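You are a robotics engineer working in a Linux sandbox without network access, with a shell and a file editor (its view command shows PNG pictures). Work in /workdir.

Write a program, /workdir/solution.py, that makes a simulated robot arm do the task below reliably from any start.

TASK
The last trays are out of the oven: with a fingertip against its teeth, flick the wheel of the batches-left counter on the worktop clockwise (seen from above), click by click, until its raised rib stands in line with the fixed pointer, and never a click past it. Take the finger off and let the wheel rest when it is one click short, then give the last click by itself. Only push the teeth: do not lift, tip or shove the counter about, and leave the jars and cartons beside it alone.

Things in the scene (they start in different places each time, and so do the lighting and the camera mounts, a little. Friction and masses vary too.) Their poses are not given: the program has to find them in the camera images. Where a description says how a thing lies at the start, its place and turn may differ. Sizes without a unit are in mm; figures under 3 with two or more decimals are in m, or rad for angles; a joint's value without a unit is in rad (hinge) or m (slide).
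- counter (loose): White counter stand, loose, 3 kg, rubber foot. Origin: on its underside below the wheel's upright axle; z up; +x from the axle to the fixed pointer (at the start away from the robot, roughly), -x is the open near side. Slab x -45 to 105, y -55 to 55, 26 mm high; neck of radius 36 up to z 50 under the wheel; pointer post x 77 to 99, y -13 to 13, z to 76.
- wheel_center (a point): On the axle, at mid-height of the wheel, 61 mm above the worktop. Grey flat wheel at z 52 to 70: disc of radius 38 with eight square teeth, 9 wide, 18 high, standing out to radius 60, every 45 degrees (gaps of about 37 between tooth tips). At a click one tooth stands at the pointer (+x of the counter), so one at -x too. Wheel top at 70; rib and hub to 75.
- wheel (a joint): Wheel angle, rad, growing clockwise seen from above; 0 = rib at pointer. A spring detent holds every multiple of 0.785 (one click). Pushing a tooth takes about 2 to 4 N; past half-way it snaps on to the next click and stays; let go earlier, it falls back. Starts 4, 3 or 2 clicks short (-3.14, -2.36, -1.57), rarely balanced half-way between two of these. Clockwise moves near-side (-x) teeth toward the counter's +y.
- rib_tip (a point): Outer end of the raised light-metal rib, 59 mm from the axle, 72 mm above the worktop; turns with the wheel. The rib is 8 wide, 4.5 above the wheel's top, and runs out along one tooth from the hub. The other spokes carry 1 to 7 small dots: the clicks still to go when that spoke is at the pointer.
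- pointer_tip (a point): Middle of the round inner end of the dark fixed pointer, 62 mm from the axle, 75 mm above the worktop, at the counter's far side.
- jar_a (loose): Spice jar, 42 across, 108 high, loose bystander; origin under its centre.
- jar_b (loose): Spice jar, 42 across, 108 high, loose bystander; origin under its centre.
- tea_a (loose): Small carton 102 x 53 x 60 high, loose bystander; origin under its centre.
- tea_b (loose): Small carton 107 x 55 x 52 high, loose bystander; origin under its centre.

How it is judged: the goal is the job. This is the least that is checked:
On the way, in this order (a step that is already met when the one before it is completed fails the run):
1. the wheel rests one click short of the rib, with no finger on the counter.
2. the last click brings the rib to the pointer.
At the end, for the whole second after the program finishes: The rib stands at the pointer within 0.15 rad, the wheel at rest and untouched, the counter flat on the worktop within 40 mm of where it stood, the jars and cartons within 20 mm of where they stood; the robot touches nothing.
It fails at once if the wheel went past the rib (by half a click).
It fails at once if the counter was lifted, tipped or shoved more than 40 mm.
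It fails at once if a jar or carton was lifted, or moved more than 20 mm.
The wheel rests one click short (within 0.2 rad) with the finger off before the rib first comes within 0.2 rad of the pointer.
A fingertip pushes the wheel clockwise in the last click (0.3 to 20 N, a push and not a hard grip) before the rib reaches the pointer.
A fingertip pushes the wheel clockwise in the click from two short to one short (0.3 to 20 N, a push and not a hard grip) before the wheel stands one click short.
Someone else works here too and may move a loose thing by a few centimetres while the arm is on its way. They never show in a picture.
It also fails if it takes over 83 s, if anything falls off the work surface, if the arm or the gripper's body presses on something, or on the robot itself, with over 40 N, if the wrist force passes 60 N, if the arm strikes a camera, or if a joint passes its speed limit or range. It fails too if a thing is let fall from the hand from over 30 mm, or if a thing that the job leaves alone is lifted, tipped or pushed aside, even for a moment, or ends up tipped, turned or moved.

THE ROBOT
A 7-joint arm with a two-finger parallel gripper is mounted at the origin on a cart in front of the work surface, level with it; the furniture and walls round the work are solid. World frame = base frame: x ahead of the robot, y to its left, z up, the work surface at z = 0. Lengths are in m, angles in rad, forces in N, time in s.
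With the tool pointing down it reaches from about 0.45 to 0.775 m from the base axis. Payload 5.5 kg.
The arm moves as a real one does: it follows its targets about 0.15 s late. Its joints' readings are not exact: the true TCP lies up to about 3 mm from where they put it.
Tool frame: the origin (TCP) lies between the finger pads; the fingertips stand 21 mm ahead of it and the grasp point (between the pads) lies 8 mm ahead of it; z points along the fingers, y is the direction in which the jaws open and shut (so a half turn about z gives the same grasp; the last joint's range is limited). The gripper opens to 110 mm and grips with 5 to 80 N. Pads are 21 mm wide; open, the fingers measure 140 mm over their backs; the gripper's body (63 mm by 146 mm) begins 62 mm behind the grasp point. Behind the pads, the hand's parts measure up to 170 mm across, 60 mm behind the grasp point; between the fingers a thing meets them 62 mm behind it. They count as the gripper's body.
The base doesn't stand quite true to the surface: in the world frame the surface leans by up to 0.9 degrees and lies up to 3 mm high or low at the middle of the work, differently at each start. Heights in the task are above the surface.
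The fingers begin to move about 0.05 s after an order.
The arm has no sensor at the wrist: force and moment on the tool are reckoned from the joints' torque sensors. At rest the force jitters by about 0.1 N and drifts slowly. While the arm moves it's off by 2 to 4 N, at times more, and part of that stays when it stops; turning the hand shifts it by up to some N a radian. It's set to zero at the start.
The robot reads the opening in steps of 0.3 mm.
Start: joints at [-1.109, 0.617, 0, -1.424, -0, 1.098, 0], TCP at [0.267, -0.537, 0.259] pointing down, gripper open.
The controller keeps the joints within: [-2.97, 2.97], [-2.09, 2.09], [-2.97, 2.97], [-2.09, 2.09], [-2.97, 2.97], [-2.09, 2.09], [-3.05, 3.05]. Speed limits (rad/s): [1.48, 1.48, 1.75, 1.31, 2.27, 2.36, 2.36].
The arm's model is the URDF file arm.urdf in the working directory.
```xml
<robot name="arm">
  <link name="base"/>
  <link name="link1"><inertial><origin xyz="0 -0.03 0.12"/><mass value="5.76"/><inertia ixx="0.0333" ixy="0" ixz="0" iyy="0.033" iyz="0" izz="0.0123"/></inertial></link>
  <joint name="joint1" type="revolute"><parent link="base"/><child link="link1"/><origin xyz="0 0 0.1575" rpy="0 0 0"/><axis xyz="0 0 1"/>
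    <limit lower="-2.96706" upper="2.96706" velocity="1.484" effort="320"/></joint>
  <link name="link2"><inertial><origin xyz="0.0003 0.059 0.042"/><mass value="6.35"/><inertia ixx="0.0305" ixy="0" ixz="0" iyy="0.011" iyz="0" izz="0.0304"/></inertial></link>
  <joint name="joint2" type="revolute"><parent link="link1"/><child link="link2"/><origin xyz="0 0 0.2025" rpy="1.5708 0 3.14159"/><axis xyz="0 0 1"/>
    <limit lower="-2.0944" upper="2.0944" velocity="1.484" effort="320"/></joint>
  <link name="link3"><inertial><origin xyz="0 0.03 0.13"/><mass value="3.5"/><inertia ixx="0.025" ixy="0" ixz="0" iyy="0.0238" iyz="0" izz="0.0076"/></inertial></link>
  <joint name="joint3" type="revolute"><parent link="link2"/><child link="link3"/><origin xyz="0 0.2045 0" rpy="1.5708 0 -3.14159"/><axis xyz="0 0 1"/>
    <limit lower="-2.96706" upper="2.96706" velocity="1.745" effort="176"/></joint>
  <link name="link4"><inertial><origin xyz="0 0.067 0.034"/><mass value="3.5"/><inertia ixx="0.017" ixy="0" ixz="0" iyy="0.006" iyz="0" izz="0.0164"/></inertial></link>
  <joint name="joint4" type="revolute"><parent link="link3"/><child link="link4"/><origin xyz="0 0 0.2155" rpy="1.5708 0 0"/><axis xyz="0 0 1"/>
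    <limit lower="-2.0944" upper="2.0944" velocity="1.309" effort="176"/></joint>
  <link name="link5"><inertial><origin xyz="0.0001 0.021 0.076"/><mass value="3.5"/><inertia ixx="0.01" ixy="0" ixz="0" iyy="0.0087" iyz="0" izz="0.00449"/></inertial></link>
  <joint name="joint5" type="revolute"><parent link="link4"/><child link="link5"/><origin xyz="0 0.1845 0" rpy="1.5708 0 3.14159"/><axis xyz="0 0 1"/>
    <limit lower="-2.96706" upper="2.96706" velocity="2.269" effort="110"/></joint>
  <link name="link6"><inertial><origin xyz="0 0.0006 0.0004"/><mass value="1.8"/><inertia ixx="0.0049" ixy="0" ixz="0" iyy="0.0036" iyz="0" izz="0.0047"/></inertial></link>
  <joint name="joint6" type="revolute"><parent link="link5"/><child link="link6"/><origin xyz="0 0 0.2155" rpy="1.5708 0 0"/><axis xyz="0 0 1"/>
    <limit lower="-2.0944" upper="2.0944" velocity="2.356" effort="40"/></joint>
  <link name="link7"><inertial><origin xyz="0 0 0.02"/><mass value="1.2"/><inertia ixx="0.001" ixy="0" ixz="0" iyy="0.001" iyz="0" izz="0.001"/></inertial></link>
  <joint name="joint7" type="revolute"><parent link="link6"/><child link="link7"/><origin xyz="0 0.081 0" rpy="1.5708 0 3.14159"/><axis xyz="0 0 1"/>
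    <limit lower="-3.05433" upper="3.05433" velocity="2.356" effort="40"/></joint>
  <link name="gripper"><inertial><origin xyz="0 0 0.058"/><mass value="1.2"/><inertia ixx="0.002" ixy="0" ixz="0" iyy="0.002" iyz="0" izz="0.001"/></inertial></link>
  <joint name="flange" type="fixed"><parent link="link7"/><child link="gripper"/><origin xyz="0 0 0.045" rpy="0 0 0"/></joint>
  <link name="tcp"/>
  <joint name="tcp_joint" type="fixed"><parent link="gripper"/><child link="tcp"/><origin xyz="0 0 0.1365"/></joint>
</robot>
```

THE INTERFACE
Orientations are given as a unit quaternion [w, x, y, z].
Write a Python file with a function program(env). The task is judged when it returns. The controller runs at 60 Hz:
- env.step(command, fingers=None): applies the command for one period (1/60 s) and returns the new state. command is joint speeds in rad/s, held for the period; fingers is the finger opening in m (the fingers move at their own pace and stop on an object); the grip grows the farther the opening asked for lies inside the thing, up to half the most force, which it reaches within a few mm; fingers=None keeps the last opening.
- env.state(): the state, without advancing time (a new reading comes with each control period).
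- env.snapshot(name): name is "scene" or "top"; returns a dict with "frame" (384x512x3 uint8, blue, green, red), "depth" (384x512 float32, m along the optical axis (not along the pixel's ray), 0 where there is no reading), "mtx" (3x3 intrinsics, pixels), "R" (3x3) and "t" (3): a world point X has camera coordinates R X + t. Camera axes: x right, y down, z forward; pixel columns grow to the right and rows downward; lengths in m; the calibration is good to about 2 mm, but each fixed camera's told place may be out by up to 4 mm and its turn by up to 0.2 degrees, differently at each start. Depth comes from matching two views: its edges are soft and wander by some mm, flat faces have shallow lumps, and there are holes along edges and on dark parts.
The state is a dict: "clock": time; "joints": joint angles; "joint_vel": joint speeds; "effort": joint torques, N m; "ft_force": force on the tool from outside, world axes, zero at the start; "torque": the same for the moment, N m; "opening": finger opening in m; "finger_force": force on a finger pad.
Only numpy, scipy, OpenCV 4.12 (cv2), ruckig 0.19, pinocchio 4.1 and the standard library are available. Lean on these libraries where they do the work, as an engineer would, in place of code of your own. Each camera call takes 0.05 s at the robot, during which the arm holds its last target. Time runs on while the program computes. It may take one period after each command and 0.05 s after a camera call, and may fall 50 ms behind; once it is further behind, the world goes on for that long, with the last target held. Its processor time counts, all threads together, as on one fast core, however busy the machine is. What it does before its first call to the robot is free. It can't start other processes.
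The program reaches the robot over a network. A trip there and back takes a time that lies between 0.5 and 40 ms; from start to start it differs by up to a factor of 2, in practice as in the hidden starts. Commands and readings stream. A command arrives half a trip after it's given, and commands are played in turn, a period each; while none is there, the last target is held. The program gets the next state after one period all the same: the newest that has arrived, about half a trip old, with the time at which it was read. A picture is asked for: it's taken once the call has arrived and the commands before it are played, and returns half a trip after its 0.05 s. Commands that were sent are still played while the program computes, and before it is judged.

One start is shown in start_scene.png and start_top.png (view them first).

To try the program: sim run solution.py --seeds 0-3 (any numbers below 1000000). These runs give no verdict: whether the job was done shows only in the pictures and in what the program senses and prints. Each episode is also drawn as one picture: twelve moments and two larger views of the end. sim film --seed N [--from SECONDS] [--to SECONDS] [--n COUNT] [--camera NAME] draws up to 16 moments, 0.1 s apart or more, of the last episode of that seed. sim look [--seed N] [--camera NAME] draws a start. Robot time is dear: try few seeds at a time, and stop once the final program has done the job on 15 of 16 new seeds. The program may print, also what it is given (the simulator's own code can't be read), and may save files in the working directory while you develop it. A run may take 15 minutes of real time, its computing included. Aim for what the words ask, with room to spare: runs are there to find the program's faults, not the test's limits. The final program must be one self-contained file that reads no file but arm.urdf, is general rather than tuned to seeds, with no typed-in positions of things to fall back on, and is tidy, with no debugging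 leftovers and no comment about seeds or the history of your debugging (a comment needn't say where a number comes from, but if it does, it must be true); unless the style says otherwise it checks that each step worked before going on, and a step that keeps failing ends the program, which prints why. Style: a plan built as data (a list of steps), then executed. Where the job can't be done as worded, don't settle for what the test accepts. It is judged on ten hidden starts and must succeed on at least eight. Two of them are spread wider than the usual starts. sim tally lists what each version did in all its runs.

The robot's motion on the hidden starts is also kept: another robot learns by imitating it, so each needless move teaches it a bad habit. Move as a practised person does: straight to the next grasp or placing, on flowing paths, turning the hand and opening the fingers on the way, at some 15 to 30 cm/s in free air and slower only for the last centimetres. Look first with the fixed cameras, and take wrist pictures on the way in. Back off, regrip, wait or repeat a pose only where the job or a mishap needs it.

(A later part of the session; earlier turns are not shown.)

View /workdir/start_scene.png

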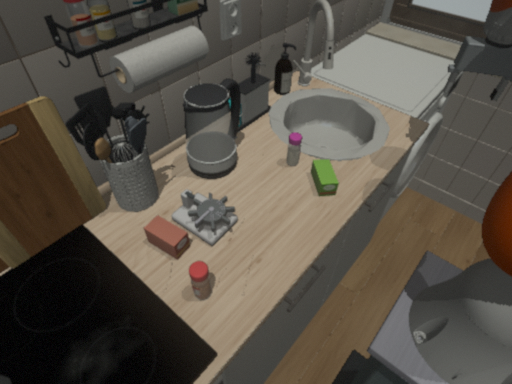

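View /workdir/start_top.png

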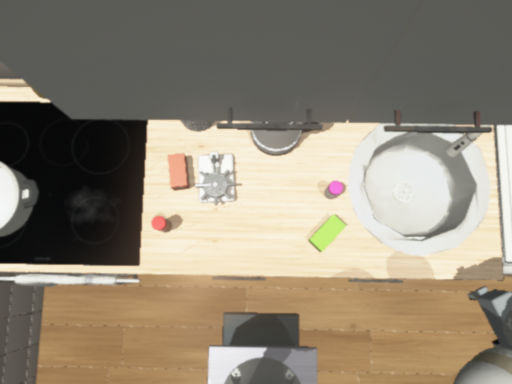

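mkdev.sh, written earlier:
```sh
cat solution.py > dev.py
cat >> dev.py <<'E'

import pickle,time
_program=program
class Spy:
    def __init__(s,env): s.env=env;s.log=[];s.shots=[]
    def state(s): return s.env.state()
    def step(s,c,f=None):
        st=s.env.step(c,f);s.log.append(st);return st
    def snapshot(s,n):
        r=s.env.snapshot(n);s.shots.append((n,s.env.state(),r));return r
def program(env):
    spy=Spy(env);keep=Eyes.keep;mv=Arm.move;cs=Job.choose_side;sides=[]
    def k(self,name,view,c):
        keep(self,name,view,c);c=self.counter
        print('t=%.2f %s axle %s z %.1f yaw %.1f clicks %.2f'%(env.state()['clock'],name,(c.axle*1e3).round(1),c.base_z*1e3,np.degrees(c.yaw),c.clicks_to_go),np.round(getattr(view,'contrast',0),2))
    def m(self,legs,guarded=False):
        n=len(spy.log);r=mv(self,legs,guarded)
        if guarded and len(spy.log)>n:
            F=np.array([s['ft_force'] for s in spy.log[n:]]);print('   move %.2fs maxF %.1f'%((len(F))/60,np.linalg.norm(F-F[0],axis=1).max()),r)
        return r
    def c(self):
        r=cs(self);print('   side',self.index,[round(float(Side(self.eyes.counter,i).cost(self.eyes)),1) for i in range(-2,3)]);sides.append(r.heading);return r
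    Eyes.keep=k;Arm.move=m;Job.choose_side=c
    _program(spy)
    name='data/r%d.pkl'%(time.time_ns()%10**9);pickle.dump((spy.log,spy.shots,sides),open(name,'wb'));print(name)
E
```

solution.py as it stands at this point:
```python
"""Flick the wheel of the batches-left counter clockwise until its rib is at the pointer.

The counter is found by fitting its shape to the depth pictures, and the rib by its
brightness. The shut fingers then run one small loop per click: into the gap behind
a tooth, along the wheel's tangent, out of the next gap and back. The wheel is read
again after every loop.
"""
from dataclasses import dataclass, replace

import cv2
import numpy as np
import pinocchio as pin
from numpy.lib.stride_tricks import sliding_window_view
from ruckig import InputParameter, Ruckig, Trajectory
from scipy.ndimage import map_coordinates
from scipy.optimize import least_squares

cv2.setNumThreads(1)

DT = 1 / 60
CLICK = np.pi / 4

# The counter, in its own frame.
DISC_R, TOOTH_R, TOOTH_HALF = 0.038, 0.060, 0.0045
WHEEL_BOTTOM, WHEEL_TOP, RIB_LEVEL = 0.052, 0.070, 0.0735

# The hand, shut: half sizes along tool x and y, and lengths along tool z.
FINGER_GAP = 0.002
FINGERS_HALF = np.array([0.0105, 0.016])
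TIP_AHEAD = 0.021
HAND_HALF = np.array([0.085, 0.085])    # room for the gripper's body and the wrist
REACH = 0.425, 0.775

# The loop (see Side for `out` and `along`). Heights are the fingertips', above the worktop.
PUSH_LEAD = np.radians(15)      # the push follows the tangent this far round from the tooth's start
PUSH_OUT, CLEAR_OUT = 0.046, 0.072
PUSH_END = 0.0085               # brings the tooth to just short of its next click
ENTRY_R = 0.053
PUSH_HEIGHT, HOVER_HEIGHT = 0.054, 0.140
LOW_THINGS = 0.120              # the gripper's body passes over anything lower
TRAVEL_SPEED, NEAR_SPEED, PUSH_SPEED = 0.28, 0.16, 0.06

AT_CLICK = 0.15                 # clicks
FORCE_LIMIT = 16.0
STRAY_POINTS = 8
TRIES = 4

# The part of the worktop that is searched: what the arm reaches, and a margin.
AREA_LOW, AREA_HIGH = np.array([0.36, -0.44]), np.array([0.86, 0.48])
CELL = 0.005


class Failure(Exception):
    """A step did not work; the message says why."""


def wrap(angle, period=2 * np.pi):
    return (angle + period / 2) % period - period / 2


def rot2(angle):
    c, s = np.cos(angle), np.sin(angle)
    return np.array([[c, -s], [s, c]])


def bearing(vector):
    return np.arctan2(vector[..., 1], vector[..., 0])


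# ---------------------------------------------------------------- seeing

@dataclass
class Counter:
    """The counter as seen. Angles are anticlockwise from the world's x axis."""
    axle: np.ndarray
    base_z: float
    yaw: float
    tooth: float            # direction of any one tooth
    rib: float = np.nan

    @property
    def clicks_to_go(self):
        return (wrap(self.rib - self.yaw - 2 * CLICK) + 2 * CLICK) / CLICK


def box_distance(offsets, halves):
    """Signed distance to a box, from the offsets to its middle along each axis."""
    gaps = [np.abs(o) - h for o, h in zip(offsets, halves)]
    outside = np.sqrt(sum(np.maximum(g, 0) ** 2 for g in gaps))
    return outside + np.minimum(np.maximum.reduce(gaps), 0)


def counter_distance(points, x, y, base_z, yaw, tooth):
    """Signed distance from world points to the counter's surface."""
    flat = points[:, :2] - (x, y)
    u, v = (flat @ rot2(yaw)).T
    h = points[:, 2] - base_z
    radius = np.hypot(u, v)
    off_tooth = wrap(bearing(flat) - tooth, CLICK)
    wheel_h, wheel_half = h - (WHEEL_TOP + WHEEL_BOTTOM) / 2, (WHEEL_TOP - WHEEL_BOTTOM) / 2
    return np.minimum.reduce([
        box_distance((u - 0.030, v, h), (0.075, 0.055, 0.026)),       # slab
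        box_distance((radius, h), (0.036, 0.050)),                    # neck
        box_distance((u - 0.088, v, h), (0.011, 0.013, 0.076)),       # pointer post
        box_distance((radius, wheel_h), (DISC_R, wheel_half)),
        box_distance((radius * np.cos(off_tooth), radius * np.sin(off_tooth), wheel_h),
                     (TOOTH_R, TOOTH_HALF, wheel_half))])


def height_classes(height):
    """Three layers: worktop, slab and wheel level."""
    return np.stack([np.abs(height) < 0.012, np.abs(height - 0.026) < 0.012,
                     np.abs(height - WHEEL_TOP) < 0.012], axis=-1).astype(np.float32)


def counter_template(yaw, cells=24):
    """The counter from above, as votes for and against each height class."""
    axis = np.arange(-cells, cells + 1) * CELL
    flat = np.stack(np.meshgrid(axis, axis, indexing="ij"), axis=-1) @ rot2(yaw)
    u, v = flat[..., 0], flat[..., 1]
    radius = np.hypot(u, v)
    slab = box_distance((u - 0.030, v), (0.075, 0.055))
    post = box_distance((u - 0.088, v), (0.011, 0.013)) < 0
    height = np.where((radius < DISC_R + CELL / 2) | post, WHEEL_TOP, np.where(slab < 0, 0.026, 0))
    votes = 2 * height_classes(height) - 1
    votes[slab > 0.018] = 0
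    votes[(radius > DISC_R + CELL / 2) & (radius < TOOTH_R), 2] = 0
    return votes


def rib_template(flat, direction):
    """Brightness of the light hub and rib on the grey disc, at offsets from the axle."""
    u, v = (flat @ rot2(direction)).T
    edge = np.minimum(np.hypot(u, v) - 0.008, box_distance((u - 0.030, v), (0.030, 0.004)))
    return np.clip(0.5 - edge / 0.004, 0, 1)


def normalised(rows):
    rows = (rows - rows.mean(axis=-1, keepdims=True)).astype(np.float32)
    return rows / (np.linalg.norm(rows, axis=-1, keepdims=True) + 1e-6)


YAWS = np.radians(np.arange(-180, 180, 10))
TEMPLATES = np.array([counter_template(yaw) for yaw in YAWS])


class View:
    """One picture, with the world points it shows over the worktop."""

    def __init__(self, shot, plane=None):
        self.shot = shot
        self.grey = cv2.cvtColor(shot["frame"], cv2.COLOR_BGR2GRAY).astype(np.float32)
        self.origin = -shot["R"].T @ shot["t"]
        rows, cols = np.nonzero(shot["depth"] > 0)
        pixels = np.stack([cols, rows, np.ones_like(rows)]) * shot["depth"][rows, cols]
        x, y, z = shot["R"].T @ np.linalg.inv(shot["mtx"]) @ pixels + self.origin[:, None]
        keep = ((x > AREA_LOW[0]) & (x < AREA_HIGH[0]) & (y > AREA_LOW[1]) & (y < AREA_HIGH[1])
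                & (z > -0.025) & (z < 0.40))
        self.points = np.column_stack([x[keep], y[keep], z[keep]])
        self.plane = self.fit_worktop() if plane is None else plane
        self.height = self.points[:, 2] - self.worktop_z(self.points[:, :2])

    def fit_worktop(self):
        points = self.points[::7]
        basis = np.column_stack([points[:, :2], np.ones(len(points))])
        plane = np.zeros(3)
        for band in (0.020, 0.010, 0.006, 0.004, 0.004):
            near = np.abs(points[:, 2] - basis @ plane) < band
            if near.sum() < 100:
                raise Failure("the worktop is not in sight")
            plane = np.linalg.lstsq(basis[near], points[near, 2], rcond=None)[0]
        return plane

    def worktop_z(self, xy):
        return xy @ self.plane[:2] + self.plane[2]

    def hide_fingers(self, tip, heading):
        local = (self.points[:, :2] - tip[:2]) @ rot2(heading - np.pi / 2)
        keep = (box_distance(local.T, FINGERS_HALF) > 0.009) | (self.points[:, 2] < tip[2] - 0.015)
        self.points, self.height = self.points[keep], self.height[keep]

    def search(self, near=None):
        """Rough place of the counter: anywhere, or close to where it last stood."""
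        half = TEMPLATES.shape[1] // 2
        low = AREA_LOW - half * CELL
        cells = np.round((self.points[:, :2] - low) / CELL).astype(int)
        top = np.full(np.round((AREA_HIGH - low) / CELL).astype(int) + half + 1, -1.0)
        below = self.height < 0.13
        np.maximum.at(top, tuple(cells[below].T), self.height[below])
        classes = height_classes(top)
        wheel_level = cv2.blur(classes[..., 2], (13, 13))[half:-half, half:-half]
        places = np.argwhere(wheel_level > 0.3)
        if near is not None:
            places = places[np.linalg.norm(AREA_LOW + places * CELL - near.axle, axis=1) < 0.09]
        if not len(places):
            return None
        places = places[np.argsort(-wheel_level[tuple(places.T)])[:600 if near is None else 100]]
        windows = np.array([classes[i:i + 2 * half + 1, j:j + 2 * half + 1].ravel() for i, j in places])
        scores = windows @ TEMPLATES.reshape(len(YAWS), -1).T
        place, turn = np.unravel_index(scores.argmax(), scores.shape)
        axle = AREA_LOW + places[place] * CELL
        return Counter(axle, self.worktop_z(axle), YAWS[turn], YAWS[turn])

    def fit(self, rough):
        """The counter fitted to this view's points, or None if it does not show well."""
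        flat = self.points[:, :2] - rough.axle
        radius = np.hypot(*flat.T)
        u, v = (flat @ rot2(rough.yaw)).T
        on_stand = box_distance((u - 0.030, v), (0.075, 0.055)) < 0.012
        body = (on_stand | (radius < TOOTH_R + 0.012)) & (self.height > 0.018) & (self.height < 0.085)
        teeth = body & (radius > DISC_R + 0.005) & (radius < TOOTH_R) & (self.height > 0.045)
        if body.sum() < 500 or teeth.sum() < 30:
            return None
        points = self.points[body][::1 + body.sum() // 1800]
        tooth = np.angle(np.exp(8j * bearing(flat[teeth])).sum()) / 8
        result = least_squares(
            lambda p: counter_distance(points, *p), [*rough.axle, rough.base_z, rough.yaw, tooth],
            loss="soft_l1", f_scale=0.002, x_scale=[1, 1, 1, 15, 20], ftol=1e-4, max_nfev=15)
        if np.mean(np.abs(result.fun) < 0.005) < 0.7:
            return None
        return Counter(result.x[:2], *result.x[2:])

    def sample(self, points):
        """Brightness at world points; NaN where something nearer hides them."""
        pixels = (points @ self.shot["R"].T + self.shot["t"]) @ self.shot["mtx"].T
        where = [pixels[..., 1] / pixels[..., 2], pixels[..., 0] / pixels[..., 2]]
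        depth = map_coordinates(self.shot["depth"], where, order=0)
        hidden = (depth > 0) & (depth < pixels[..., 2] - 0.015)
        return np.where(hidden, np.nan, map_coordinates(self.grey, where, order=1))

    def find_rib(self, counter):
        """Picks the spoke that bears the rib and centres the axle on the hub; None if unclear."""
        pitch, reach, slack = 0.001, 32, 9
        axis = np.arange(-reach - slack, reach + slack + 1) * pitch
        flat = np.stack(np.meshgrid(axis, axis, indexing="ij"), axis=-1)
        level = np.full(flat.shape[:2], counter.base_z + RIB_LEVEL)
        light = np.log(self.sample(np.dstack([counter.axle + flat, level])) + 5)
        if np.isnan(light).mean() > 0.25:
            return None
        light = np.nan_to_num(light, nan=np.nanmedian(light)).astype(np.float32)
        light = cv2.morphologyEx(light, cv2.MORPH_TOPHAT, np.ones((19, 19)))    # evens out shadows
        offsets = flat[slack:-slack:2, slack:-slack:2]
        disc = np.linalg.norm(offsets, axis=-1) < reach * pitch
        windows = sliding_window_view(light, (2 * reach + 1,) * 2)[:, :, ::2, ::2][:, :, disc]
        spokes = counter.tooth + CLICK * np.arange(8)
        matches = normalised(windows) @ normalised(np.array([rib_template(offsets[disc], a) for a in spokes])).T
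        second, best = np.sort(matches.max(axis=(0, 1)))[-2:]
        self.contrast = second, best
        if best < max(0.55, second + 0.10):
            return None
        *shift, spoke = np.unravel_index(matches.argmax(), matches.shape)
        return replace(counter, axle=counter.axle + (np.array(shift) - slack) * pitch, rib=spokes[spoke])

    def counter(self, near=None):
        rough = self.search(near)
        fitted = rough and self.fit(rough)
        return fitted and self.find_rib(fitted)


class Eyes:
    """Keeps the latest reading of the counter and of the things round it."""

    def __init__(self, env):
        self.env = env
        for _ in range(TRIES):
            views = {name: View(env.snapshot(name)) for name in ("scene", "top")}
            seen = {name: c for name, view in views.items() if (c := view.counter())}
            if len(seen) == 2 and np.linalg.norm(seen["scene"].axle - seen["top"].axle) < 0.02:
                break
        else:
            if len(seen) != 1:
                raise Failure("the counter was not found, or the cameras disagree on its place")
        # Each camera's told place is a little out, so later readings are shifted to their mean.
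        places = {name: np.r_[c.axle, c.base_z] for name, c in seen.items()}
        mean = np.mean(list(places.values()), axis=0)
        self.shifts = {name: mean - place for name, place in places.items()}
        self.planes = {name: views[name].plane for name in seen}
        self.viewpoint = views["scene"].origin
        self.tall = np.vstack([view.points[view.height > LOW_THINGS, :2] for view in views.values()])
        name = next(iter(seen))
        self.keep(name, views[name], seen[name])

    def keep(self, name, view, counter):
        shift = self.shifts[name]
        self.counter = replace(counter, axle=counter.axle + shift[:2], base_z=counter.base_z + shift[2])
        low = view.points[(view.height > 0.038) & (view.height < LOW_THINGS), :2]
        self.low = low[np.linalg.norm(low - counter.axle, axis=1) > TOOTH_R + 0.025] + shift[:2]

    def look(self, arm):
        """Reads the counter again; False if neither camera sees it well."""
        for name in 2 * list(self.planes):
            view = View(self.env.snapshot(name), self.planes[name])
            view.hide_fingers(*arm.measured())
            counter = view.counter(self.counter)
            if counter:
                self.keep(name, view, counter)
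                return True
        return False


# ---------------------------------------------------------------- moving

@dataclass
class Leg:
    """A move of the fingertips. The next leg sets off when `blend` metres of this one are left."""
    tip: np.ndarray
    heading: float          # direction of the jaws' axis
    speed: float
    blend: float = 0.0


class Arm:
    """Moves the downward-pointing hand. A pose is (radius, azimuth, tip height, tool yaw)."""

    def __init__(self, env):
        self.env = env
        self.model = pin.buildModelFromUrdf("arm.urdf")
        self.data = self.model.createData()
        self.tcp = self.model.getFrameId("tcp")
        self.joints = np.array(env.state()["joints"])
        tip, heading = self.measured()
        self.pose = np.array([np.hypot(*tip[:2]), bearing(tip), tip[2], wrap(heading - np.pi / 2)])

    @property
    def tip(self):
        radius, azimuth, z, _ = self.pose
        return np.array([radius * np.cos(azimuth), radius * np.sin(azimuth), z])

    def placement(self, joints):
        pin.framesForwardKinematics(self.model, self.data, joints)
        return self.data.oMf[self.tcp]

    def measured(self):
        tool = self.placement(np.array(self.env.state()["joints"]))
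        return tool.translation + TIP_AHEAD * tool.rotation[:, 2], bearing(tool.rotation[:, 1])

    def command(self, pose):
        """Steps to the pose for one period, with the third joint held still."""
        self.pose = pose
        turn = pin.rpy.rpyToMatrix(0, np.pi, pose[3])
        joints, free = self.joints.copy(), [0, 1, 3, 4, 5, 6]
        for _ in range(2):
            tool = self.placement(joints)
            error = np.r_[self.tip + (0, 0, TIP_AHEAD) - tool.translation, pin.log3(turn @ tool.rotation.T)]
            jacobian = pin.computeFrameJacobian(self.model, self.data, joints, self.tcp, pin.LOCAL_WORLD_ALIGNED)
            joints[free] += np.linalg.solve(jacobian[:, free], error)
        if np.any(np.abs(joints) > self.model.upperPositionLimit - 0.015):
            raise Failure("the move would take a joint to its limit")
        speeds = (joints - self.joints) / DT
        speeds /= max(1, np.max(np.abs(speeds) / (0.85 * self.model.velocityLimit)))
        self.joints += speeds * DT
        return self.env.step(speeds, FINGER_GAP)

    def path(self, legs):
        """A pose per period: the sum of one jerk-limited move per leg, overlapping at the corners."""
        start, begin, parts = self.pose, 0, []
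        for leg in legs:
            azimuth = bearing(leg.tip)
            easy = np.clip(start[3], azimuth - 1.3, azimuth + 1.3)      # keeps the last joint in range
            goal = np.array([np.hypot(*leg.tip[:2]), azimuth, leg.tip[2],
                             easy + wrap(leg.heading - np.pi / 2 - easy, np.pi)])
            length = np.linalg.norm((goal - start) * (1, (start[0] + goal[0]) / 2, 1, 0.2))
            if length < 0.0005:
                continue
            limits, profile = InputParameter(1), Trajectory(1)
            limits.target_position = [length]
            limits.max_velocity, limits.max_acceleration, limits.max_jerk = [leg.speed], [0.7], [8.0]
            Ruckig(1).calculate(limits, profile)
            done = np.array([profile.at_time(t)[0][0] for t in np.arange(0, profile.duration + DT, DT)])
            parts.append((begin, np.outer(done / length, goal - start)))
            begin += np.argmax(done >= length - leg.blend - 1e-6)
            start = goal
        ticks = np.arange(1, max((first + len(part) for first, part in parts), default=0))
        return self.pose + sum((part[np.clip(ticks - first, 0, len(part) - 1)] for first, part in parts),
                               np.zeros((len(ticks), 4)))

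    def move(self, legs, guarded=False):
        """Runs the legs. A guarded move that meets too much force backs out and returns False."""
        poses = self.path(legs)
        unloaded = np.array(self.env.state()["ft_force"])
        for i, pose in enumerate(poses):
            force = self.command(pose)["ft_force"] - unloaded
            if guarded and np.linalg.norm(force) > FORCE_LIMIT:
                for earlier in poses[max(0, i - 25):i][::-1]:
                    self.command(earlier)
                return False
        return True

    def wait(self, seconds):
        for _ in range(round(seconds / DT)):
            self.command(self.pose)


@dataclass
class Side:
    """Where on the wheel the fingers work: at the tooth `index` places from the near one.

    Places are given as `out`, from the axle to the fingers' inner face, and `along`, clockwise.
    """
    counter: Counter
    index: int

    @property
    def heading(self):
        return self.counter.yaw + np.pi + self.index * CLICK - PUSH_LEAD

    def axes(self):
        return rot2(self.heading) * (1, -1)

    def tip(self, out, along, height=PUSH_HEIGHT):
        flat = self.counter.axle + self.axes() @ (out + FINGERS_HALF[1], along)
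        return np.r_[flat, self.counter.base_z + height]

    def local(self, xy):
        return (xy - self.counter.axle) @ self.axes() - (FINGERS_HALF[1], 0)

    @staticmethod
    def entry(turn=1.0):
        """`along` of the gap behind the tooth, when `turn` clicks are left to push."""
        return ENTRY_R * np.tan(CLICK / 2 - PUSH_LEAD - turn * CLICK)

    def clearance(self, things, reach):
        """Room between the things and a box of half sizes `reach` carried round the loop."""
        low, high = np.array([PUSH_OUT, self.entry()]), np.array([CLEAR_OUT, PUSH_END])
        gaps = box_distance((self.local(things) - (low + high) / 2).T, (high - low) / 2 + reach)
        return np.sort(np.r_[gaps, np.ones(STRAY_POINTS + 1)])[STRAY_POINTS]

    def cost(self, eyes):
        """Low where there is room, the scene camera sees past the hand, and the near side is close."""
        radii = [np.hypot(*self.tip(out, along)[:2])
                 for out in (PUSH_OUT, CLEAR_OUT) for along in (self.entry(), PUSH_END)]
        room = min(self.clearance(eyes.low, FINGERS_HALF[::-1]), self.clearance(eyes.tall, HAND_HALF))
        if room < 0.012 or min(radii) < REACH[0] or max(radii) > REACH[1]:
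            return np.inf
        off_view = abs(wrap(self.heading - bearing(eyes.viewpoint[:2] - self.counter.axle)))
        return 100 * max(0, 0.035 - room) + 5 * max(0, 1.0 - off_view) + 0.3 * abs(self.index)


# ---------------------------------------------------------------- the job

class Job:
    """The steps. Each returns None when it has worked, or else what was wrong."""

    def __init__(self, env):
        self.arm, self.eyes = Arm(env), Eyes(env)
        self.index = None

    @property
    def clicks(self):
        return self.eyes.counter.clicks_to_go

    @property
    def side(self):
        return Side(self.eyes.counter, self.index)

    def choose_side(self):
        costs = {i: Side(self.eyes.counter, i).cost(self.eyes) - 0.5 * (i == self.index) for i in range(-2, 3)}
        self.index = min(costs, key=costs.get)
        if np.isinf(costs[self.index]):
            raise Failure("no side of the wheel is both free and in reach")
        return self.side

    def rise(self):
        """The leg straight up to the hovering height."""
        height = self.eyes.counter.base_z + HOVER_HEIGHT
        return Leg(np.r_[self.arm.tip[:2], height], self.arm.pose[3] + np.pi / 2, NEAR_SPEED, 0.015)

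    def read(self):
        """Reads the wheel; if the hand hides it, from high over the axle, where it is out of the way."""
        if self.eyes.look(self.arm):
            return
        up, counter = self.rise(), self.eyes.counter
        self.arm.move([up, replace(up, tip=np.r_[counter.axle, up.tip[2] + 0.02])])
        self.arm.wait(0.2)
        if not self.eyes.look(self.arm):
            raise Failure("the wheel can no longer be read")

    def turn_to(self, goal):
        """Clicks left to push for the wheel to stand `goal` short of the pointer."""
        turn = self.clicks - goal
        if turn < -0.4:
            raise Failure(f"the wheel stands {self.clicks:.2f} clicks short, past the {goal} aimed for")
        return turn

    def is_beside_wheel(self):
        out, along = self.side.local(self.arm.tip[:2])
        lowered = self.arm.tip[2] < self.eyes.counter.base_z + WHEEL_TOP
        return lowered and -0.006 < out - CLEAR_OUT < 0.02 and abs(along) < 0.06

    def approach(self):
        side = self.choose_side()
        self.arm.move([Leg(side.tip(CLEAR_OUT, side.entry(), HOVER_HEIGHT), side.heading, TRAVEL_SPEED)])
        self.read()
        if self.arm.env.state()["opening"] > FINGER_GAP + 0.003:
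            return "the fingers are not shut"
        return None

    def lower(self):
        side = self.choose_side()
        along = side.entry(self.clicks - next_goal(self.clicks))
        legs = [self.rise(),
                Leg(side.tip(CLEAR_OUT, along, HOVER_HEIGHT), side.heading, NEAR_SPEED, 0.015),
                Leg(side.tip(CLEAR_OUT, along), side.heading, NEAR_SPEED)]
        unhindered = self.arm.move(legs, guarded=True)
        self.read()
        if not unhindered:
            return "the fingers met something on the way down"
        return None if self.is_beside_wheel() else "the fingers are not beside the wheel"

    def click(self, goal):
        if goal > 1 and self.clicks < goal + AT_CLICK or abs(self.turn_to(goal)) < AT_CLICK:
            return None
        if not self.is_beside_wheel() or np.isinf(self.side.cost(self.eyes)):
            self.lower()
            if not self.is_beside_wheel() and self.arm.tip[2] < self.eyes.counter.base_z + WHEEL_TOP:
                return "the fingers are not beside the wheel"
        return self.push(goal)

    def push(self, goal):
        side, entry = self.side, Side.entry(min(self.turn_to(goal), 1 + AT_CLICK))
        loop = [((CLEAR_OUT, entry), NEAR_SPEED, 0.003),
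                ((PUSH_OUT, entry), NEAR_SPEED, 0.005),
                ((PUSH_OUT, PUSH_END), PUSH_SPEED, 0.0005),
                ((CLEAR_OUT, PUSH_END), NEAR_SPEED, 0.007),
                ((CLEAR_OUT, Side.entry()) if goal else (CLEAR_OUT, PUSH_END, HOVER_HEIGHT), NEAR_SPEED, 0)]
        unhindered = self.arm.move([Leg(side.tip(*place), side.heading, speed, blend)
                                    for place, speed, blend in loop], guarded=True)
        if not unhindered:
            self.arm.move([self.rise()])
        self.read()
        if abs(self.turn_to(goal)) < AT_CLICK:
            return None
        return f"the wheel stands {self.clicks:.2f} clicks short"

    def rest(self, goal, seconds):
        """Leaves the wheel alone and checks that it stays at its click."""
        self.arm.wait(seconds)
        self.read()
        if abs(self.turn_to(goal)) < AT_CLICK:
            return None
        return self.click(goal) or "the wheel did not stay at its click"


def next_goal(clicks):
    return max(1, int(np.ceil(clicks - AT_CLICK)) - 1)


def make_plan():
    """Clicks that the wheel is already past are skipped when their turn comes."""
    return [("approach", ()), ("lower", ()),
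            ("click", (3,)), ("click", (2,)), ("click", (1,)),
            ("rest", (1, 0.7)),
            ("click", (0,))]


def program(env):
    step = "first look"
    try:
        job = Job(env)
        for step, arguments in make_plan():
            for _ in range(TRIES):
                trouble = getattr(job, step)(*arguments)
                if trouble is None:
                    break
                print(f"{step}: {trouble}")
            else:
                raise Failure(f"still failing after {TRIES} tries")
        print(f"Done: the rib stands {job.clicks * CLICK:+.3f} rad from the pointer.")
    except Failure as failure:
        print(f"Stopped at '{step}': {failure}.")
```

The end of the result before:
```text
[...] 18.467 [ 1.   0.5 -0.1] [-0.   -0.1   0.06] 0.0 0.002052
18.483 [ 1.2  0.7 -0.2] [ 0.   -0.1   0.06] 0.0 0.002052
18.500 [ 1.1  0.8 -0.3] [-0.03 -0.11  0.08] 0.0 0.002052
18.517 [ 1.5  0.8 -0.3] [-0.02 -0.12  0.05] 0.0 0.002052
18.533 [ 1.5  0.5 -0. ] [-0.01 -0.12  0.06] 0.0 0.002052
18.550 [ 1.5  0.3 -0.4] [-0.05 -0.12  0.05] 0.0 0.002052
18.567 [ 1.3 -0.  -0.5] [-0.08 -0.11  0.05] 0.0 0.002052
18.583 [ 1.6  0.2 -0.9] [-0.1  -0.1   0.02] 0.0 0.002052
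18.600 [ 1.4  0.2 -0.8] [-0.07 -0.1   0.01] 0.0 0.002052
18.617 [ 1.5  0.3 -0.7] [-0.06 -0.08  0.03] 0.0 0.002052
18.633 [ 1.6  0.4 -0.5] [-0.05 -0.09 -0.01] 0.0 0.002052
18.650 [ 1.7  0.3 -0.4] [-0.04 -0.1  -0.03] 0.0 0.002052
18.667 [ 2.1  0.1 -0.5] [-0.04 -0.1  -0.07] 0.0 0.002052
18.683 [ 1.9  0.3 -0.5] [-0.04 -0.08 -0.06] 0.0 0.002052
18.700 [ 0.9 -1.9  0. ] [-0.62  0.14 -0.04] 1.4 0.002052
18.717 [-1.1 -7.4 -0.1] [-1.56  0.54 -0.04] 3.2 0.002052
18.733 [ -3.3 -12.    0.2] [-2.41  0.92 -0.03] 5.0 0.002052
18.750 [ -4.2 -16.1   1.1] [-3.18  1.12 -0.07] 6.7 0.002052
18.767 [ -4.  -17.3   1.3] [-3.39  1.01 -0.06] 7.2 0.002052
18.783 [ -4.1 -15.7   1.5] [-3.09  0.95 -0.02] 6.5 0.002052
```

```bash
cd /workdir; python - <<'E'
s=open('solution.py').read()
s=s.replace("PUSH_HEIGHT, HOVER_HEIGHT = 0.054, 0.140","PUSH_HEIGHT, HOVER_HEIGHT = 0.060, 0.140")
a=s.index("        off_view =");b=s.index("# ---------------------------------------------------------------- the job")
s=s[:a]+'''        return (100 * max(0, 0.035 - room) + 60 * max(0, TOOTH_R - self.sight(eyes.viewpoint))
                + 0.3 * abs(self.index))

    def sight(self, viewpoint):
        """How far the line from the hub to the camera passes from the waiting hand."""
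        heights = np.arange(0.075, 0.30, 0.015)         # above the fingertips
        share = (heights + PUSH_HEIGHT - WHEEL_TOP) / (viewpoint[2] - WHEEL_TOP)
        line = self.counter.axle + np.outer(share, viewpoint[:2] - self.counter.axle)
        offsets = self.local(line) - (CLEAR_OUT, self.entry())
        return np.where(heights < 0.17, box_distance(offsets.T, BODY_HALF),
                        np.hypot(*offsets.T) - WRIST_R).min()


'''+s[b:]
s=s.replace("HAND_HALF = np.array([0.085, 0.085])    # room for the gripper's body and the wrist\n","BODY_HALF, WRIST_R = np.array([0.075, 0.032]), 0.085\n").replace("eyes.tall, HAND_HALF","eyes.tall, WRIST_R")
open('solution.py','w').write(s)
E
sh mkdev.sh; sim run dev.py --seeds 0-3
```

```text
seed 0: ran (20.68 s, 0.21 s of it while the program computed)
  peaks (forces smoothed over 0.04 s; joint_speed as a share of its limit): {'wrist_N': 12.45, 'joint_speed': 0.33}
  printed:
    t=0.23 scene axle [492.   26.5] z 2.6 yaw -18.9 clicks 2.00 [0.49 0.82]
       side 2 [4.8, 6.0, inf, inf, 0.6]
    t=2.75 scene axle [492.   26.4] z 2.3 yaw -17.8 clicks 1.97 [0.49 0.83]
       side 2 [4.8, 6.0, inf, inf, 0.6]
       move 0.82s maxF 2.3 True
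    t=3.62 scene axle [491.4  26.5] z 2.4 yaw -17.9 clicks 1.98 [0.5  0.84]
       move 1.15s maxF 17.0 False
    t=5.63 scene axle [490.5  28.3] z 2.0 yaw -21.9 clicks 2.00 [0.46 0.82]
    click: the wheel stands 2.00 clicks short
       side 2 [4.7, 6.0, inf, inf, 0.6]
       move 1.05s maxF 2.4 True
    t=6.73 scene axle [490.6  27.8] z 2.0 yaw -21.7 clicks 2.00 [0.46 0.81]
       move 1.17s maxF 18.4 False
    t=8.77 scene axle [489.8  30.7] z 2.3 yaw -23.8 clicks 2.00 [0.44 0.83]
    click: the wheel stands 2.00 clicks short
       side 2 [4.7, 6.1, inf, inf, 0.6]
       move 1.02s maxF 3.2 True
    t=9.84 scene axle [491.   30.4] z 2.1 yaw -24.0 clicks 2.04 [0.45 0.82]
       move 2.32s maxF 12.7 True
    t=12.21 scene axle [489.7  30.4] z 2.8 yaw -22.2 clicks 0.98 [0.47 0.82]
    t=12.96 scene axle [489.5  29.9] z 2.4 yaw -23.0 clicks 0.97 [0.48 0.83]
       move 1.25s maxF 18.4 False
    t=15.07 scene axle [488.6  32.3] z 2.3 yaw -26.3 clicks 1.00 [0.44 0.82]
    click: the wheel stands 1.00 clicks short
       side 2 [4.6, 6.1, inf, inf, 0.6]
       move 1.25s maxF 2.8 True
    t=16.38 scene axle [488.5  31.8] z 2.1 yaw -26.3 clicks 1.01 [0.47 0.84]
       move 2.88s maxF 5.0 True
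    t=19.31 scene axle [488.5  31.7] z 1.8 yaw -26.4 clicks -0.00 [0.47 0.81]
    Done: the rib stands -0.001 rad from the pointer.
    data/r88473646.pkl
seed 1: ran (24.1 s, 0.18 s of it while the program computed)
  peaks (forces smoothed over 0.04 s; joint_speed as a share of its limit): {'wrist_N': 14.65, 'joint_speed': 0.33}
  printed:
    t=0.23 scene axle [577.6  52.2] z -0.5 yaw 2.8 clicks 3.42 [0.5  0.88]
       side 1 [5.7, 4.7, 0.8, 0.3, 2.9]
    t=2.94 scene axle [578.   51.5] z -0.6 yaw 2.9 clicks 3.44 [0.44 0.9 ]
       side 1 [5.7, 4.7, 0.8, 0.3, inf]
       move 1.07s maxF 2.8 True
    t=4.06 scene axle [578.6  52. ] z -0.4 yaw 2.9 clicks 3.43 [0.51 0.85]
       move 1.70s maxF 4.9 True
    t=5.81 scene axle [577.9  52.8] z -0.7 yaw 2.6 clicks 3.00 [0.42 0.93]
       move 1.12s maxF 16.7 False
    t=9.05 scene axle [577.3  55.4] z -0.5 yaw 0.5 clicks 2.98 [0.52 0.7 ]
    click: the wheel stands 2.98 clicks short
       side 1 [5.6, 4.9, 0.9, 0.3, 2.6]
       move 1.65s maxF 3.0 True
    t=10.75 scene axle [577.9  55.2] z -0.8 yaw 0.2 clicks 3.03 [0.44 0.93]
       move 1.20s maxF 18.5 False
    t=14.06 scene axle [577.4  57.1] z -0.5 yaw -1.8 clicks 2.99 [0.45 0.67]
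    click: the wheel stands 2.99 clicks short
       side 1 [5.5, 5.1, 1.0, 0.3, 2.3]
       move 1.65s maxF 5.0 True
    t=15.76 scene axle [577.5  57.6] z -0.6 yaw -2.1 clicks 3.01 [0.42 0.91]
       move 1.13s maxF 18.9 False
    t=19.01 scene axle [577.5  59.8] z -0.5 yaw -5.6 clicks 3.04 [0.41 0.64]
    click: the wheel stands 3.04 clicks short
       side 1 [5.3, 5.3, 1.2, 0.3, 1.7]
       move 1.67s maxF 3.0 True
    t=20.73 scene axle [576.2  60.3] z 0.1 yaw -5.0 clicks 3.01 [0.47 0.92]
       move 1.15s maxF 17.2 False
    t=22.74 scene axle [577.1  62.7] z -0.6 yaw -6.4 clicks 2.99 [0.45 0.8 ]
    click: the wheel stands 2.99 clicks short
    Stopped at 'click': still failing after 4 tries.
    data/r513040089.pkl
seed 2: ran (28.36 s, 0.16 s of it while the program computed)
  peaks (forces smoothed over 0.04 s; joint_speed as a share of its limit): {'wrist_N': 16.66, 'joint_speed': 0.36}
  printed:
    t=0.20 scene axle [547.7  37.9] z -1.1 yaw -35.3 clicks 3.01 [0.52 0.82]
       side 2 [inf, 5.6, 4.1, 0.9, 0.6]
    t=2.82 scene axle [547.9  37.6] z -1.2 yaw -35.1 clicks 3.01 [0.52 0.82]
       side 2 [inf, 5.6, 4.0, 0.9, 0.6]
       move 0.82s maxF 2.0 True
    t=3.68 scene axle [547.8  37.4] z -0.5 yaw -35.8 clicks 3.03 [0.51 0.81]
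       move 1.22s maxF 17.9 False
    t=5.77 scene axle [547.8  40.1] z -1.1 yaw -38.2 clicks 3.02 [0.54 0.81]
    click: the wheel stands 3.02 clicks short
       side 2 [inf, 5.5, 4.3, 1.0, 0.6]
       move 1.03s maxF 3.7 True
    t=6.86 scene axle [547.5  40.3] z -0.7 yaw -38.9 clicks 3.02 [0.55 0.81]
       move 1.17s maxF 18.1 False
    t=8.89 scene axle [547.5  42.5] z -0.7 yaw -40.6 clicks 3.00 [0.53 0.8 ]
    click: the wheel stands 3.00 clicks short
       side 2 [inf, 5.4, 4.6, 1.1, 0.6]
       move 1.00s maxF 3.0 True
    t=9.94 scene axle [547.3  42.6] z -0.4 yaw -40.7 clicks 3.00 [0.54 0.8 ]
       move 2.20s maxF 15.6 True
    t=12.19 scene axle [548.3  42.1] z -0.6 yaw -41.0 clicks 2.03 [0.43 0.78]
       side 1 [inf, 5.4, 4.6, 1.1, inf]
       move 2.55s maxF 3.0 True
    t=14.79 scene axle [548.6  42.1] z -0.5 yaw -40.3 clicks 1.99 [0.43 0.79]
       move 1.12s maxF 20.2 False
    t=16.77 scene axle [548.7  41.7] z -0.6 yaw -41.3 clicks 2.04 [0.41 0.79]
    click: the wheel stands 2.04 clicks short
       side 1 [inf, 5.3, 4.6, 1.2, 2.1]
       move 0.87s maxF 2.3 True
    t=17.69 scene axle [549.3  41.5] z -1.1 yaw -40.9 clicks 2.03 [0.42 0.79]
       move 1.13s maxF 20.2 False
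    t=19.69 scene axle [548.9  44. ] z -0.5 yaw -40.7 clicks 1.97 [0.43 0.8 ]
    click: the wheel stands 1.97 clicks short
       side 2 [inf, 5.4, 4.6, 1.1, 0.6]
       move 1.93s maxF 3.4 True
    t=21.68 scene axle [550.   44.1] z -0.9 yaw -42.1 clicks 2.01 [0.43 0.8 ]
       move 1.28s maxF 20.0 False
    t=23.82 scene axle [549.5  46.2] z -0.7 yaw -43.1 clicks 1.97 [0.42 0.79]
    click: the wheel stands 1.97 clicks short
       side 2 [inf, 5.2, 4.8, 1.3, 0.6]
       move 1.00s maxF 2.9 True
    t=24.88 scene axle [548.8  45.6] z -0.4 yaw -44.2 clicks 1.99 [0.43 0.79]
       move 1.25s maxF 18.4 False
    t=27.00 scene axle [549.7  47.5] z -1.1 yaw -46.6 clicks 2.00 [0.42 0.77]
    click: the wheel stands 2.00 clicks short
    Stopped at 'click': still failing after 4 tries.
    data/r12006631.pkl
seed 3: ran (29.32 s, 0.11 s of it while the program computed)
  peaks (forces smoothed over 0.04 s; joint_speed as a share of its limit): {'wrist_N': 14.67, 'joint_speed': 0.38}
  printed:
    t=0.15 scene axle [528.8  41.3] z -0.4 yaw -10.3 clicks 3.99 [0.54 0.89]
       side 1 [5.1, 5.7, 1.4, 0.3, 0.6]
    t=2.78 scene axle [528.7  41.3] z -0.5 yaw -10.4 clicks 3.99 [0.52 0.93]
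       side 1 [5.1, 5.7, 1.4, 0.3, 0.6]
       move 0.82s maxF 2.6 True
    t=3.65 scene axle [529.1  40.7] z -0.3 yaw -11.2 clicks 3.97 [0.51 0.92]
       move 2.23s maxF 15.4 True
    t=5.93 scene axle [527.   59.8] z -0.2 yaw -29.5 clicks 4.01 [0.48 0.89]
    click: the wheel stands 4.01 clicks short
       side 1 [4.0, 5.8, 3.6, 0.7, 0.7]
       move 1.98s maxF 3.3 True
    t=7.97 scene axle [526.6  60.8] z 0.0 yaw -30.0 clicks 4.02 [0.49 0.89]
       move 2.22s maxF 15.0 True
    t=10.23 scene axle [531.8  79.5] z -0.2 yaw -48.4 clicks 4.02 [0.48 0.9 ]
    click: the wheel stands 4.02 clicks short
       side 1 [2.7, 4.9, 5.4, 1.6, 1.9]
       move 1.95s maxF 2.8 True
    t=12.24 scene axle [532.1  79.8] z -0.0 yaw -48.3 clicks 4.01 [0.49 0.89]
       move 2.20s maxF 4.2 True
    t=14.49 scene axle [532.8  79.1] z -0.1 yaw -47.5 clicks 2.99 [0.49 0.84]
       move 2.25s maxF 5.2 True
    t=16.79 scene axle [533.6  78.5] z -0.2 yaw -47.2 clicks 1.98 [0.46 0.83]
       move 1.82s maxF 16.8 False
    t=19.48 scene axle [537.   94.2] z 0.1 yaw -67.8 clicks 2.02 [0.41 0.59]
    click: the wheel stands 2.02 clicks short
       side 2 [2.7, 4.0, 5.8, 3.7, 0.9]
       move 1.52s maxF 3.1 True
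    t=21.04 scene axle [541.  94.] z 0.1 yaw -66.6 clicks 2.02 [0.48 0.8 ]
       move 2.38s maxF 5.6 True
    t=23.48 scene axle [540.8  93.4] z 0.2 yaw -67.2 clicks 1.03 [0.5  0.83]
    t=24.23 scene axle [540.2  93.9] z -0.1 yaw -67.2 clicks 1.02 [0.49 0.82]
       move 2.40s maxF 5.4 True
    t=27.96 scene axle [538.6  96.1] z -0.1 yaw -66.8 clicks 0.00 [0.56 0.79]
    Done: the rib stands +0.002 rad from the pointer.
    data/r279508211.pkl
seed 0 drawn, picture: /workdir/pics/film_27_0.png
seed 1 drawn, picture: /workdir/pics/film_27_1.png
seed 2 drawn, picture: /workdir/pics/film_27_2.png
seed 3 drawn, picture: /workdir/pics/film_27_3.png
4 run
```

```bash
cd /workdir; cat > ana2.py <<'E'
import pickle,sys,numpy as np
from solution import *
m=pin.buildModelFromUrdf('arm.urdf');D=m.createData();F=m.getFrameId('tcp')
def tip(st):
    pin.framesForwardKinematics(m,D,st['joints']);T=D.oMf[F];return T.translation+.021*T.rotation[:,2],bearing(T.rotation[:,1])
def show(f,t0,axle,step=2,n=26):
    log,shots,sides=pickle.load(open(f,'rb'));L=[s for s in log if t0+.6<s['clock']]
    H=tip(L[0])[1]+np.pi;A=rot2(H)*(1,-1);print(f,t0,np.degrees(H).round())
    F0=np.mean([s['ft_force'] for s in L[:6]],0);M0=np.mean([s['torque'] for s in L[:6]],0)
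    for st in L[4:4+step*n:step]:
        p,h=tip(st);f=st['ft_force']-F0;M=st['torque']-M0
        print('%.2f'%st['clock'],(((p[:2]-np.array(axle)/1e3)@A-(.016,0))*1e3).round(1),np.r_[f[:2]@A,f[2]].round(1),'Mz %.2f'%M[2],round(st['finger_force'],1),round(st['opening']*1e3,1))
if __name__=='__main__':
  show('data/r279508211.pkl',3.65,(529.1,40.7),n=14)
  show('data/r279508211.pkl',12.24,(532.1,79.8))
  show('data/r279508211.pkl',14.49,(532.8,79.1))
  show('data/r279508211.pkl',16.79,(533.6,78.5),n=14)
  show('data/r88473646.pkl',9.84,(491,30.4))
  show('data/r12006631.pkl',9.94,(547.3,42.6))
E
python ana2.py
```

```text
data/r279508211.pkl 3.65 199.0
4.33 [ 46.6 -34.6] [ 0.8 -0.2 -0.2] Mz 0.02 0.0 2.1
4.37 [ 46.2 -32.9] [ 0.6 -0.2  0.4] Mz 0.01 0.0 2.1
4.40 [ 46.  -31.1] [ 1.  -0.3  0.5] Mz 0.01 0.2 2.1
4.43 [ 45.9 -29.3] [ 6.8 -8.1  0.9] Mz 0.02 4.3 2.1
4.47 [ 46.1 -27.7] [  8.4 -12.4   1.4] Mz 0.01 6.0 2.1
4.50 [ 46.1 -25.9] [  7.9 -10.4   1.8] Mz 0.02 5.1 2.1
4.53 [ 46. -24.] [  7.6 -10.5   1.1] Mz 0.00 5.1 2.1
4.57 [ 45.9 -22. ] [  6.7 -10.    1. ] Mz -0.00 5.1 2.1
4.60 [ 45.9 -20. ] [  5.6 -10.2   1.3] Mz -0.03 5.0 2.1
4.63 [ 45.8 -18. ] [ 4.5 -9.   0.6] Mz -0.05 5.0 2.1
4.67 [ 45.7 -16. ] [ 3.8 -9.  -0.2] Mz -0.04 4.9 2.1
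4.70 [ 45.6 -14. ] [ 3.4 -8.9 -0.1] Mz -0.04 4.9 2.1
4.73 [ 45.6 -12. ] [ 2.4 -8.7 -0.8] Mz -0.07 4.8 2.1
4.77 [ 45.5 -10. ] [ 1.7 -8.4 -1.3] Mz -0.05 4.8 2.1
data/r279508211.pkl 12.24 162.0
12.91 [ 46.  -34.7] [-0.2  0.1 -0.3] Mz -0.01 0.0 2.1
12.94 [ 45.8 -32.9] [-0.7  0.2 -0.5] Mz -0.02 0.0 2.1
12.97 [ 45.7 -31. ] [ 1.2 -2.8 -0.8] Mz -0.03 1.4 2.1
13.01 [ 45.6 -29.2] [ 0.5 -2.2 -0.9] Mz -0.03 1.0 2.1
13.04 [ 45.6 -27.3] [ 0.6 -1.9 -0.5] Mz -0.02 1.1 2.1
13.07 [ 45.5 -25.3] [ 0.7 -1.7 -0.6] Mz -0.02 0.8 2.1
13.11 [ 45.4 -23.3] [ 0.4 -1.  -0.4] Mz -0.01 0.5 2.1
13.14 [ 45.4 -21.3] [ 1.5 -2.4  0. ] Mz -0.01 1.5 2.1
13.18 [ 45.4 -19.4] [ 1.6 -2.6  0.4] Mz -0.02 1.6 2.1
13.21 [ 45.4 -17.4] [-0.1 -0.4 -0. ] Mz -0.03 0.6 2.1
13.24 [ 45.4 -15.4] [ 0.2 -1.6 -0. ] Mz -0.05 0.9 2.1
13.28 [ 45.4 -13.4] [ 0.8 -2.2  0.3] Mz -0.04 0.9 2.1
13.31 [ 45.4 -11.3] [ 0.3 -0.2  0. ] Mz -0.02 0.3 2.1
13.34 [45.4 -9.3] [-0.3 -0.3 -0.6] Mz -0.02 0.3 2.1
13.38 [45.4 -7.3] [-1.5  0.7 -0.8] Mz -0.05 0.0 2.1
13.41 [45.4 -5.2] [-1.1  0.  -0.7] Mz -0.05 0.1 2.1
13.44 [45.4 -3.2] [-0.6  0.4 -0.2] Mz -0.03 0.0 2.1
13.47 [45.5 -1.2] [-0.7  0.2  0.1] Mz -0.04 0.0 2.1
13.51 [45.6  0.8] [-1.   1.1  0.2] Mz -0.04 0.0 2.1
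13.54 [45.7  2.7] [-0.7  1.5 -0. ] Mz -0.04 0.0 2.1
13.57 [45.8  4.4] [-0.9  1.9 -0.5] Mz -0.05 0.0 2.1
13.61 [45.8  5.8] [-1.3  1.7 -1. ] Mz -0.06 0.0 2.1
13.64 [46.   6.7] [-1.9  1.9 -0.3] Mz -0.05 0.0 2.1
13.68 [46.4  7.4] [-2.1  1.6 -0.2] Mz -0.06 0.0 2.1
13.71 [47.2  7.8] [-2.3  1.2 -0.4] Mz -0.06 0.0 2.1
13.74 [48.4  8. ] [-2.2  0.8  0.1] Mz -0.04 0.0 2.1
data/r279508211.pkl 14.49 162.0
15.16 [ 46.8 -36.7] [-0.1  0.3  0.3] Mz 0.00 0.0 2.1
15.19 [ 46.4 -35.2] [-0.2  0.6  0.3] Mz -0.01 0.0 2.1
15.22 [ 46.1 -33.5] [0.1 0.6 1. ] Mz -0.02 0.0 2.1
15.26 [ 45.9 -31.7] [0.2 1.2 0.8] Mz 0.00 0.0 2.1
15.29 [ 45.8 -29.8] [ 1.5 -1.8  1. ] Mz -0.01 1.2 2.1
15.32 [ 45.7 -28. ] [ 1.1 -1.3  0.5] Mz -0.01 1.0 2.1
15.36 [ 45.7 -26.1] [ 1.2 -1.2  0.5] Mz -0.01 0.9 2.1
15.39 [ 45.6 -24.2] [ 2.  -3.2  1.3] Mz -0.02 2.0 2.1
15.43 [ 45.6 -22.2] [ 1.1 -1.2  0.5] Mz -0.04 0.6 2.1
15.46 [ 45.5 -20.2] [ 1.1 -2.4  0.2] Mz -0.05 1.6 2.1
15.49 [ 45.5 -18.2] [ 0.1 -0.9  0. ] Mz -0.04 1.0 2.1
15.53 [ 45.5 -16.2] [ 0.9 -0.7  0.1] Mz -0.04 0.9 2.1
15.56 [ 45.5 -14.2] [ 0.1 -0.5  0.1] Mz -0.06 0.8 2.1
15.59 [ 45.5 -12.2] [ 0.7 -1.1  0.3] Mz -0.05 1.2 2.1
15.62 [ 45.5 -10.1] [-0.7  1.7  0.8] Mz -0.03 0.1 2.1
15.66 [45.5 -8.1] [-1.4  1.   1. ] Mz -0.06 0.3 2.1
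15.69 [45.5 -6. ] [-1.2  2.   0.6] Mz -0.05 0.0 2.1
15.72 [45.5 -4. ] [-2.   1.4  0.5] Mz -0.10 0.1 2.1
15.76 [45.6 -2. ] [-2.2  1.9  0.2] Mz -0.10 0.0 2.1
15.79 [45.7  0. ] [-1.8  1.8  0.9] Mz -0.09 0.0 2.1
15.82 [45.7  2. ] [-2.1  1.2  1.4] Mz -0.10 0.0 2.1
15.86 [45.8  3.8] [-1.2  2.   0.6] Mz -0.07 0.0 2.1
15.89 [45.9  5.3] [-1.2  1.7  0.9] Mz -0.06 0.0 2.1
15.93 [46.   6.4] [-1.4  1.9  1.4] Mz -0.07 0.0 2.1
15.96 [46.2  7.1] [-1.7  1.6  1.5] Mz -0.06 0.0 2.1
15.99 [46.8  7.6] [-2.2  1.2  1.2] Mz -0.07 0.0 2.1
data/r279508211.pkl 16.79 163.0
17.46 [ 46.1 -32.9] [-0.3 -0.1 -0.2] Mz -0.02 0.0 2.1
17.49 [ 45.9 -31.1] [-0.1  0.1 -0.6] Mz -0.00 0.0 2.1
17.52 [ 45.8 -29.2] [ 1.9 -4.4 -0.5] Mz -0.02 2.4 2.1
17.56 [ 46.  -27.7] [  4.4 -12.3   1. ] Mz -0.04 5.9 2.1
17.59 [ 46.1 -26.1] [  3.2 -12.6   2.5] Mz -0.06 5.8 2.1
17.62 [ 46.  -24.2] [  3.8 -13.    3. ] Mz -0.06 5.9 2.1
17.66 [ 46.  -22.3] [  3.2 -13.    3.1] Mz -0.08 5.9 2.1
17.69 [ 45.9 -20.3] [  3.4 -12.7   3.7] Mz -0.06 6.0 2.1
17.73 [ 45.9 -18.3] [  2.4 -12.4   3.8] Mz -0.07 6.1 2.1
17.76 [ 45.8 -16.3] [  1.7 -12.4   3.7] Mz -0.08 6.2 2.1
17.79 [ 45.8 -14.3] [  1.4 -12.6   3.6] Mz -0.09 6.3 2.1
17.82 [ 45.7 -12.3] [  0.4 -12.4   3.4] Mz -0.13 6.4 2.1
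17.86 [ 45.7 -10.3] [ -0.1 -12.5   3.5] Mz -0.12 6.5 2.1
17.89 [45.6 -8.3] [ -1.1 -12.8   3.9] Mz -0.14 6.6 2.1
data/r88473646.pkl 9.84 231.0
10.51 [ 47.2 -40.4] [0.2 0.5 0.1] Mz -0.01 0.0 2.1
10.54 [ 46.7 -38.9] [0.5 0.2 0. ] Mz -0.00 0.0 2.1
10.57 [ 46.3 -37.3] [0.6 0.3 0.4] Mz 0.01 0.0 2.1
10.61 [ 46.  -35.5] [ 0.4 -0.1  0.3] Mz 0.02 0.0 2.1
10.64 [ 45.8 -33.6] [ 0.8 -0.5  0.3] Mz 0.05 0.0 2.1
10.68 [ 45.7 -31.7] [ 0.7 -0.3  0.5] Mz 0.04 0.0 2.1
10.71 [ 45.6 -29.7] [ 4.9 -6.8  0.4] Mz 0.06 3.3 2.1
10.74 [ 45.7 -28.2] [ 4.3 -5.8  2.2] Mz -0.01 0.4 2.1
10.78 [ 45.6 -26.2] [ 5.2 -5.4  1.2] Mz 0.03 2.9 2.1
10.81 [ 45.5 -24. ] [ 1.4 -1.   1. ] Mz 0.02 0.6 2.1
10.84 [ 45.4 -22. ] [ 2.2 -3.2  1.2] Mz 0.02 1.1 2.1
10.88 [ 45.4 -19.9] [ 3.2 -2.9  1.1] Mz 0.00 1.7 2.1
10.91 [ 45.4 -17.9] [ 1.2 -1.1  0.9] Mz -0.00 0.6 2.1
10.94 [ 45.4 -15.9] [ 1.4 -0.6 -0.1] Mz 0.00 0.7 2.1
10.97 [ 45.4 -13.9] [ 1.7 -2.5 -0.3] Mz 0.01 1.0 2.1
11.01 [ 45.4 -11.9] [ 1.  -0.9 -0.8] Mz 0.00 0.7 2.1
11.04 [45.4 -9.9] [ 0.5 -1.9 -0.5] Mz 0.01 1.0 2.1
11.07 [45.4 -7.9] [ 0.4 -0.4 -0.5] Mz -0.00 0.1 2.1
11.11 [45.4 -5.9] [ 1.3  0.  -0.7] Mz 0.02 0.1 2.1
11.14 [45.5 -3.9] [ 1.6  0.6 -0.2] Mz 0.02 0.1 2.1
11.18 [45.6 -1.9] [ 1.5  0.5 -0.9] Mz 0.02 0.0 2.1
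11.21 [45.6  0.1] [ 1.1  0.6 -1. ] Mz 0.02 0.0 2.1
11.24 [45.7  2.1] [ 1.6  0.8 -1.2] Mz 0.02 0.0 2.1
11.28 [45.8  3.8] [ 2.1  1.7 -1.1] Mz 0.01 0.0 2.1
11.31 [45.9  5.3] [ 1.6  1.7 -1. ] Mz 0.01 0.0 2.1
11.34 [46.   6.4] [ 1.3  1.9 -1.2] Mz -0.01 0.0 2.1
data/r12006631.pkl 9.94 214.0
10.61 [ 46.2 -33.8] [ 1.6 -3.3 -0.4] Mz 0.00 2.7 2.1
10.64 [ 46.1 -32.3] [  4.8 -10.3  -0.1] Mz 0.02 5.7 2.1
10.68 [ 46.  -30.5] [-2.2  2.1  0.7] Mz 0.06 0.6 2.1
10.71 [ 45.8 -28.3] [-0.3  1.2  0.8] Mz 0.04 2.2 2.1
10.74 [ 45.8 -26.2] [3.9 0.2 0.1] Mz 0.01 2.6 2.1
10.78 [ 45.8 -24.3] [-2.7  0.5 -0.2] Mz -0.02 1.0 2.1
10.81 [ 45.6 -22.2] [0.2 0.1 0.3] Mz -0.02 1.0 2.1
10.84 [ 45.5 -20.2] [ 0.5 -0.   0.3] Mz -0.04 1.4 2.1
10.88 [ 45.5 -18.2] [ 0.7  0.5 -0.1] Mz -0.03 1.5 2.1
10.91 [ 45.5 -16.2] [-1.1  1.5 -0. ] Mz -0.06 0.4 2.1
10.94 [ 45.5 -14.2] [-1.1  1.7 -0.3] Mz -0.08 0.4 2.1
10.97 [ 45.4 -12.2] [-1.7  1.8  0.4] Mz -0.07 0.3 2.1
11.01 [ 45.4 -10.2] [-1.4  2.   0.4] Mz -0.10 0.0 2.1
11.04 [45.4 -8.1] [-1.7  2.1 -0. ] Mz -0.07 0.1 2.1
11.07 [45.5 -6.1] [-2.2  2.5  0.5] Mz -0.05 0.0 2.1
11.11 [45.5 -4.1] [-2.1  2.8  1.1] Mz -0.03 0.0 2.1
11.14 [45.6 -2.1] [-2.1  3.2  0.4] Mz 0.01 0.0 2.1
11.18 [45.7 -0.1] [-3.2  2.6  0.5] Mz -0.01 0.0 2.1
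11.21 [45.7  1.8] [-1.7  3.2  1.1] Mz -0.01 0.0 2.1
11.24 [45.8  3.5] [-1.7  4.   1.1] Mz 0.03 0.0 2.1
11.28 [45.8  4.9] [-2.9 -0.8  1.1] Mz -0.05 2.2 2.1
11.31 [45.8  5.8] [-3.5 -4.9  0.1] Mz -0.14 3.5 2.1
11.34 [46.   6.6] [-2.8  0.8  0.9] Mz -0.06 1.0 2.1
11.38 [46.4  7.3] [-2.5  1.4  1.2] Mz -0.04 0.9 2.1
11.41 [47.2  7.6] [-3.   1.3  1.5] Mz -0.02 0.9 2.1
11.44 [48.4  7.8] [-2.7  1.6  1.1] Mz -0.01 0.8 2.1
```

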